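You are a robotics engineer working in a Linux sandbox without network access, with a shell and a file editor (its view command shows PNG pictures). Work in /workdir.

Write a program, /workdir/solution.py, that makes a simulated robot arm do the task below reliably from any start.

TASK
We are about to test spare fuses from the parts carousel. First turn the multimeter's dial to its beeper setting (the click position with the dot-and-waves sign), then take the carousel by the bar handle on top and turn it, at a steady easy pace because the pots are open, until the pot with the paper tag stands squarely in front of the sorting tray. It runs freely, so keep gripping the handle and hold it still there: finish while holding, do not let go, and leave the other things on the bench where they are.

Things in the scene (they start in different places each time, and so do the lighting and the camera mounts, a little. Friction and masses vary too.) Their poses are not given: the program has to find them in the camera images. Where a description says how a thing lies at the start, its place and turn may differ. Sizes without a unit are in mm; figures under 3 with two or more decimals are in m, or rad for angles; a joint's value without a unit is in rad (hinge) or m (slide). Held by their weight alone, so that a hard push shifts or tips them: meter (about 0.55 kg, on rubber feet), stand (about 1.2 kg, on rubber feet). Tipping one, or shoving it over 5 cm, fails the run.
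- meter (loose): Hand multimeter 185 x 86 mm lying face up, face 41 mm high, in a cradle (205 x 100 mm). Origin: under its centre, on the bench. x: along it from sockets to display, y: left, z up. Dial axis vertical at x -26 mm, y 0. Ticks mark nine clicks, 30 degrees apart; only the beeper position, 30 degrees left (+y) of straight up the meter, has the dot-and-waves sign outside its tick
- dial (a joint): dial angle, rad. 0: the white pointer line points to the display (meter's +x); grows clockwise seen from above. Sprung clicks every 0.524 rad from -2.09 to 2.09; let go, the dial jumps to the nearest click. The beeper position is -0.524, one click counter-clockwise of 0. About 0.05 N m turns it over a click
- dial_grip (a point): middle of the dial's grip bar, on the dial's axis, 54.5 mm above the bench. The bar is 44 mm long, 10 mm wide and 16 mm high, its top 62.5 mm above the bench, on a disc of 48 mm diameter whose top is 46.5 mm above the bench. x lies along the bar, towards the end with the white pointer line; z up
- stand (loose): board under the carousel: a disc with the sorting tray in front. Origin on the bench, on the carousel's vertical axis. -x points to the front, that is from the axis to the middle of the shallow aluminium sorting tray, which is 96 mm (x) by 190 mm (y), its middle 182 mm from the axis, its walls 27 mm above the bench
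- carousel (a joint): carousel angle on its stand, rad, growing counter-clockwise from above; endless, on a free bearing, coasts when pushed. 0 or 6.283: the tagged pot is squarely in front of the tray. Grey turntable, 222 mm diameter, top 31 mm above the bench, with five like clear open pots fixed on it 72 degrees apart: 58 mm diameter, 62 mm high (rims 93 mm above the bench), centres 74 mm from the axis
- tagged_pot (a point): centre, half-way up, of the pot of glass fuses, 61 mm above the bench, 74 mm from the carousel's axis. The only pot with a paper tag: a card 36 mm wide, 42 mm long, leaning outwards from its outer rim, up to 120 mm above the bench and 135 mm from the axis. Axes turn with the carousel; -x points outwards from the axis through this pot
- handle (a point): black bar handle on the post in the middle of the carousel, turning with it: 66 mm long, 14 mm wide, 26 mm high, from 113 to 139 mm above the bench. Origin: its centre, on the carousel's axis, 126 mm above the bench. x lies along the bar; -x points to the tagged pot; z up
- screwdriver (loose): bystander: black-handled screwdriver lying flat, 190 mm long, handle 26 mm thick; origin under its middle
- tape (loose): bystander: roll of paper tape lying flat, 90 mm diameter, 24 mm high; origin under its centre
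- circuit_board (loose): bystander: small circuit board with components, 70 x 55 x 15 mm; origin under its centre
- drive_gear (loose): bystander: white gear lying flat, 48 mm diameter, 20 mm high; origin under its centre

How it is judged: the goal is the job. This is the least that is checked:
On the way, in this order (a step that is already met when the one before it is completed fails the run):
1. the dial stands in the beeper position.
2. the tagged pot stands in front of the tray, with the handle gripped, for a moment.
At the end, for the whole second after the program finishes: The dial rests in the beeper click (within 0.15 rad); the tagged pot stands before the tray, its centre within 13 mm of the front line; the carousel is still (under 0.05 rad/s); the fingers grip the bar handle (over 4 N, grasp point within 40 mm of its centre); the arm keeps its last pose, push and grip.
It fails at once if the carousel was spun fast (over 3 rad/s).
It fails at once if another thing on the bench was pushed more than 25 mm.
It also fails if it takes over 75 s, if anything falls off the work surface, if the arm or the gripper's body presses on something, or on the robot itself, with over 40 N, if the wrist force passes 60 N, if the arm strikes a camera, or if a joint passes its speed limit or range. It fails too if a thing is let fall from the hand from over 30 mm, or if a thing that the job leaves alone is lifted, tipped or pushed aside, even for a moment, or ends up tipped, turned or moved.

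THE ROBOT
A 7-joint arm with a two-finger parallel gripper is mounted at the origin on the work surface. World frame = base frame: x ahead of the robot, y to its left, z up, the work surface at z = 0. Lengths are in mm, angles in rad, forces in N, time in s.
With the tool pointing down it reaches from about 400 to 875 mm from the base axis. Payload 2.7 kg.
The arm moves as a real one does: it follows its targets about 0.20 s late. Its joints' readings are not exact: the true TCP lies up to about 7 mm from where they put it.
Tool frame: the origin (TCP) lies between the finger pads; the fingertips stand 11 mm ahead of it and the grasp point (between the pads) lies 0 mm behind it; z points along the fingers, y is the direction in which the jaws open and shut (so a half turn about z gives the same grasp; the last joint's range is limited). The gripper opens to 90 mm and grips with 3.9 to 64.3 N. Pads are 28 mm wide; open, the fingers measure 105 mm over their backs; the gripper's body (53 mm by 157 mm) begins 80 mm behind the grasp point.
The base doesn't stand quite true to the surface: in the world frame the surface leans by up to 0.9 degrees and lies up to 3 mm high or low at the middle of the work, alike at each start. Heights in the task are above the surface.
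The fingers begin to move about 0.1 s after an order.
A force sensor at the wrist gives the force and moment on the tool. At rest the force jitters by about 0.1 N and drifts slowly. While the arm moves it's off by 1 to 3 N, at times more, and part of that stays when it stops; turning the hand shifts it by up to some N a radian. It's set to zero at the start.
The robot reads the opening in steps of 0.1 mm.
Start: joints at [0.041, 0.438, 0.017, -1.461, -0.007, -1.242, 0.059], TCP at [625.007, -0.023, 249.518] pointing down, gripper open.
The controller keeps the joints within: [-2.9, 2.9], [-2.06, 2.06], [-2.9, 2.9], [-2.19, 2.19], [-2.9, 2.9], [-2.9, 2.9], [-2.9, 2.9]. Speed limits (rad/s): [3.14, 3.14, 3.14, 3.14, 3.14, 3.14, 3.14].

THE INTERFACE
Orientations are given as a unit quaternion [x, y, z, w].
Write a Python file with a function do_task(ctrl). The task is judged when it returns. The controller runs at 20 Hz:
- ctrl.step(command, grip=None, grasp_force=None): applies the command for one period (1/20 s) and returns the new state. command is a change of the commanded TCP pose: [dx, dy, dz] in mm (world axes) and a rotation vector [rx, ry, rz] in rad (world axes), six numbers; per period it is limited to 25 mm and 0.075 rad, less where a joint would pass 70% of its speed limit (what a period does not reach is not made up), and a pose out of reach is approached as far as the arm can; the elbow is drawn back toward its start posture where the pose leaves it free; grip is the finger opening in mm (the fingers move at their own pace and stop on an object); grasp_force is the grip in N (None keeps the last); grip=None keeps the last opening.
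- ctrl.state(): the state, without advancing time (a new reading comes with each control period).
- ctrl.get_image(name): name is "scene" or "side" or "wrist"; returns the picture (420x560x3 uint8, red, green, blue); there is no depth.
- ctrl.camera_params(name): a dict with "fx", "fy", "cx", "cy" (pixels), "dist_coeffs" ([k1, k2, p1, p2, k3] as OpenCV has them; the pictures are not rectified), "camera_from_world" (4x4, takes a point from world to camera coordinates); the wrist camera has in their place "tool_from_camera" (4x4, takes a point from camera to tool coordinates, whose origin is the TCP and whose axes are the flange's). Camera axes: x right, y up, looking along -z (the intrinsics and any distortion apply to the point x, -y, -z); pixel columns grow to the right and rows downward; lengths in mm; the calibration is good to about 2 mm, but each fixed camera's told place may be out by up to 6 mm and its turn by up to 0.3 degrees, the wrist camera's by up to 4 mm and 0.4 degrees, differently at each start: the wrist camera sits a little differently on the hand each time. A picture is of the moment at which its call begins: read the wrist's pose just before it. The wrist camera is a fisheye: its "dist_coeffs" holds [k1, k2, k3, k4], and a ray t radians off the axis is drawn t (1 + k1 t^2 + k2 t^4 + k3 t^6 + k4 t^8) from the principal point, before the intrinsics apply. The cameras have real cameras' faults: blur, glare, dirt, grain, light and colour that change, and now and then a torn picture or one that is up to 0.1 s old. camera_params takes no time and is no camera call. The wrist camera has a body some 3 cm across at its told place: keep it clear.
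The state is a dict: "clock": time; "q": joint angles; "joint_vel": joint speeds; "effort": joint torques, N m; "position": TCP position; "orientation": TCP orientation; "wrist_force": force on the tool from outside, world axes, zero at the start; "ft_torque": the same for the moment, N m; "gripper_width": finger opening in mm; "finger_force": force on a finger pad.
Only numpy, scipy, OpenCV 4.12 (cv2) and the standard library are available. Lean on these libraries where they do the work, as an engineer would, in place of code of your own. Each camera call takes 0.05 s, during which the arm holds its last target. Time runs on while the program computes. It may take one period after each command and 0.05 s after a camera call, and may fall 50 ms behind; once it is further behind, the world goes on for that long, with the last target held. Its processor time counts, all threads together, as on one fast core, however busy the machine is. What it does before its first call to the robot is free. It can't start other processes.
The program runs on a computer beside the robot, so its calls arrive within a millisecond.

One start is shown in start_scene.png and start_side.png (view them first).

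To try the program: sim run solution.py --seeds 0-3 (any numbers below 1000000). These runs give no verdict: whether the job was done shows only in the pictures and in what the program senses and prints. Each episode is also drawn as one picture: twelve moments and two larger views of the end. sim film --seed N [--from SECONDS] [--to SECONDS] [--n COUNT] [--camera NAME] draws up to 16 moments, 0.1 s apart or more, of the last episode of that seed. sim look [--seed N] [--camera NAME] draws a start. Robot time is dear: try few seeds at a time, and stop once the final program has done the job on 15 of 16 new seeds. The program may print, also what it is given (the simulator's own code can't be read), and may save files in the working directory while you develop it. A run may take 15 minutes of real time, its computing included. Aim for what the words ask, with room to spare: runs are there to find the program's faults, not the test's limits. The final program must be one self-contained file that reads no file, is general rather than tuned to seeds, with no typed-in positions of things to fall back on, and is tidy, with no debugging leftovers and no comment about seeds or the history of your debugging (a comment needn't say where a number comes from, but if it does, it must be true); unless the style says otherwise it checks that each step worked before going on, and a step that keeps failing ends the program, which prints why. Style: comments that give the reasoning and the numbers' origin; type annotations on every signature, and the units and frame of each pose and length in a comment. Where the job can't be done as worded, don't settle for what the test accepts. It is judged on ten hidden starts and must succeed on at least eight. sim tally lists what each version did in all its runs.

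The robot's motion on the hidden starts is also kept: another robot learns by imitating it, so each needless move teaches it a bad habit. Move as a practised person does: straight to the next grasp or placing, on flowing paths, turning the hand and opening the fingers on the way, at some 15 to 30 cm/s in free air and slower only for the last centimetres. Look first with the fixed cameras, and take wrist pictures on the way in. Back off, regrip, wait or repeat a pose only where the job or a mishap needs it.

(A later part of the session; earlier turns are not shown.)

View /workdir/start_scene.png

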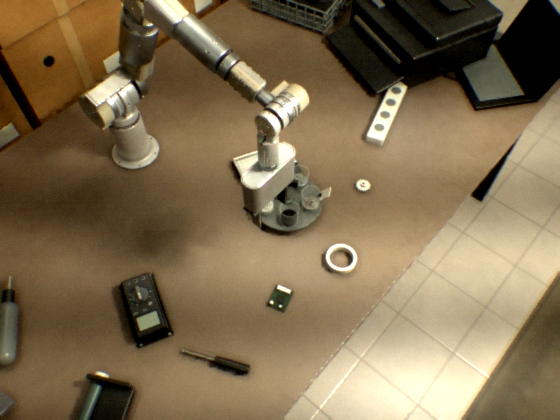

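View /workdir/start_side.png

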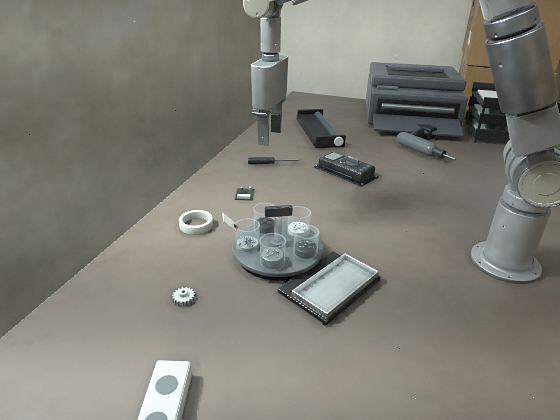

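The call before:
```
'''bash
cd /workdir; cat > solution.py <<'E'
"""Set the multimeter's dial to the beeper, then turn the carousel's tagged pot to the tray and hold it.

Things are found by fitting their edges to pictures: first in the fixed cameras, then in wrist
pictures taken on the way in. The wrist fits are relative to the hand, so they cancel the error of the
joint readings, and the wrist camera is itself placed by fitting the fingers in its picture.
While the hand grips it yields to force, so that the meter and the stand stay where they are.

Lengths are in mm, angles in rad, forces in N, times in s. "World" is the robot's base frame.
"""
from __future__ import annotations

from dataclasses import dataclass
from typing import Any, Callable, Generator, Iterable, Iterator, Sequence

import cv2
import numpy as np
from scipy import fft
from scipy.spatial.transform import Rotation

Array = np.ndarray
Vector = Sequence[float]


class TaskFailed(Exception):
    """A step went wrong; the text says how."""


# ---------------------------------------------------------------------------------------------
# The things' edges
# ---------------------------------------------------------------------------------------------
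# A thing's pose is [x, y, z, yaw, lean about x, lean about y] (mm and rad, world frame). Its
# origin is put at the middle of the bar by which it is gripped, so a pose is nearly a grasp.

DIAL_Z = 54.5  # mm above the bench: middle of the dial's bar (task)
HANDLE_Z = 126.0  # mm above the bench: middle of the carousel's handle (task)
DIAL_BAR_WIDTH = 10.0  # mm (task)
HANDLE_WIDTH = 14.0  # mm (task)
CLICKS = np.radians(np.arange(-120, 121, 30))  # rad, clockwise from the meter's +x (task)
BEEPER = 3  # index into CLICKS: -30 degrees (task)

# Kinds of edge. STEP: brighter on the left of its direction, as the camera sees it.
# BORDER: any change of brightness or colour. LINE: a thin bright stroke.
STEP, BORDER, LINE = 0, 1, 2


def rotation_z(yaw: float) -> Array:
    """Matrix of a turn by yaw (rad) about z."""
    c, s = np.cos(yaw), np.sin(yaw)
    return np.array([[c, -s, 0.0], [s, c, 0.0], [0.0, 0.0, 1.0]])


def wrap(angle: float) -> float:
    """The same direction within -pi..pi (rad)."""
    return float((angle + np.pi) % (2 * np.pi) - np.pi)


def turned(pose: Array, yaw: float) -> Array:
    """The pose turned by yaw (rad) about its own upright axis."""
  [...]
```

View /workdir/v.png

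View /workdir/v2.png

```text
[-0.49  1.22] [[ 3.21 -1.86 -0.41]
 [ 3.19 -1.83  0.03]
 [ 3.25 -1.79  0.12]
 [ 3.12 -1.67  0.45]
 [ 3.23 -1.72  0.31]
 [ 3.19 -1.7   0.38]
 [ 3.23 -1.67  0.28]
 [ 3.19 -1.71 -0.17]]
(array([560.39,  95.95, 125.89,   5.12,  -0.  ,   0.  ]), 0.041901882164342735) 37 [504.66 369.33  18.74  17.07  16.84  16.71  16.64  16.46  16.8   21.05  20.63  16.63  16.73  17.01  17.    17.28  17.98  18.54  24.16  22.21  21.77  22.24  21.73  22.46  22.53  22.27  23.16  23.
  22.71  23.04  23.95  23.23  23.37  27.29  15.52  16.49  16.43]
100 0.32 0.33 [-30. -60.] [0.77 0.67] 0.47 0.26 [-6. 96.]
101 0.53 0.13 [-120.    0.] [0.72 0.65] 0.51 0.29 [ 12. -58.]
102 0.64 0.13 [120.  60.] [0.7  0.61] 0.36 0.27 [  23. -160.]
103 0.39 0.13 [120.  60.] [0.67 0.63] 0.53 0.33 [ 14. 164.]
104 0.56 0.14 [-60.   0.] [0.67 0.64] 0.50 0.29 [ -7. 133.]
105 0.56 0.13 [-120.   30.] [0.73 0.71] 0.45 0.24 [ -14. -120.]
106 0.52 0.13 [120.  60.] [0.67 0.62] 0.55 0.27 [ -17. -129.]
107 0.41 0.13 [-30. 120.] [0.61 0.59] 0.63 0.41 [-17. -98.]
108 0.59 0.13 [-90.  60.] [0.74 0.72] 0.55 0.44 [10. 56.]
109 0.56 0.13 [ 0. 30.] [0.67 0.59] 0.43 0.26 [  33. -117.]
110 0.62 0.13 [  60. -120.] [0.66 0.63] 0.49 0.27 [-11.  83.]
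111 0.31 0.13 [ 90. 120.] [0.8  0.66] 0.55 0.28 [  -9. -141.]
112 0.44 0.13 [-90.  60.] [0.87 0.82] 0.47 0.45 [  15. -121.]
113 0.45 0.13 [  0. -30.] [0.67 0.65] 0.54 0.44 [ -27. -127.]
114 0.55 0.13 [  30. -120.] [0.82 0.8 ] 0.48 0.33 [18. 66.]
115 0.55 0.13 [ 60. -90.] [1.06 0.99] 0.41 0.32 [  31. -107.]
116 0.42 0.13 [   0. -120.] [0.96 0.82] 0.63 0.31 [ -9. 178.]
117 0.66 0.13 [30. 90.] [0.66 0.57] 0.50 0.25 [ -15. -167.]
118 0.36 0.13 [  30. -120.] [0.71 0.66] 0.55 0.40 [ -3. -84.]
119 0.25 0.13 [60. 90.] [0.69 0.67] 0.43 0.34 [30. 53.]
120 0.54 0.13 [-60.   0.] [0.65 0.62] 0.42 0.42 [ 15. -84.]
121 0.57 0.13 [  0. 120.] [0.84 0.8 ] 0.48 0.26 [ 23. -79.]
122 0.56 0.13 [-120.   30.] [0.73 0.67] 0.56 0.24 [ -17. -118.]
123 0.44 0.14 [  0. -30.] [0.64 0.63] 0.36 0.36 [ 20. -79.]
124 0.46 0.13 [  90. -120.] [0.79 0.71] 0.34 0.27 [ 15. -88.]
125 0.48 0.13 [  0. -30.] [0.79 0.75] 0.52 0.36 [-8. 83.]
126 0.56 0.13 [-30. -60.] [0.9  0.71] 0.55 0.41 [ 2. 84.]
127 0.62 0.13 [ 60. -90.] [1.07 0.89] 0.57 0.28 [  -5. -147.]
128 0.28 0.13 [  0. 120.] [0.46 0.37] 0.43 0.45 [15. 99.]
129 0.46 0.13 [  0. 120.] [0.78 0.63] 0.46 0.32 [ -12. -147.]
130 0.42 0.13 [  0. -30.] [0.79 0.65] 0.48 0.21 [-19. 176.]
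131 0.51 0.13 [  0. -60.] [0.59 0.59] 0.58 0.37 [  2. -74.]
132 0.59 0.13 [ 60. -90.] [0.86 0.81] 0.43 0.29 [ 32. 124.]
133 0.51 0.14 [ 60. -90.] [1.04 0.89] 0.37 0.41 [  20. -109.]
134 0.46 0.13 [60. 90.] [0.75 0.69] 0.40 0.20 [  -9. -152.]
135 0.45 0.13 [  30. -120.] [0.97 0.91] 0.58 0.32 [-24.  53.]
136 0.33 0.13 [ 90. 120.] [0.76 0.71] 0.53 0.36 [ -18. -100.]
137 0.64 0.13 [  30. -120.] [0.9 0.8] 0.55 0.27 [-23. 177.]
138 0.58 0.13 [30. 60.] [0.76 0.76] 0.51 0.25 [ -21. -142.]
139 0.57 0.13 [-30.   0.] [0.8  0.72] 0.51 0.31 [ -12. -129.]
```

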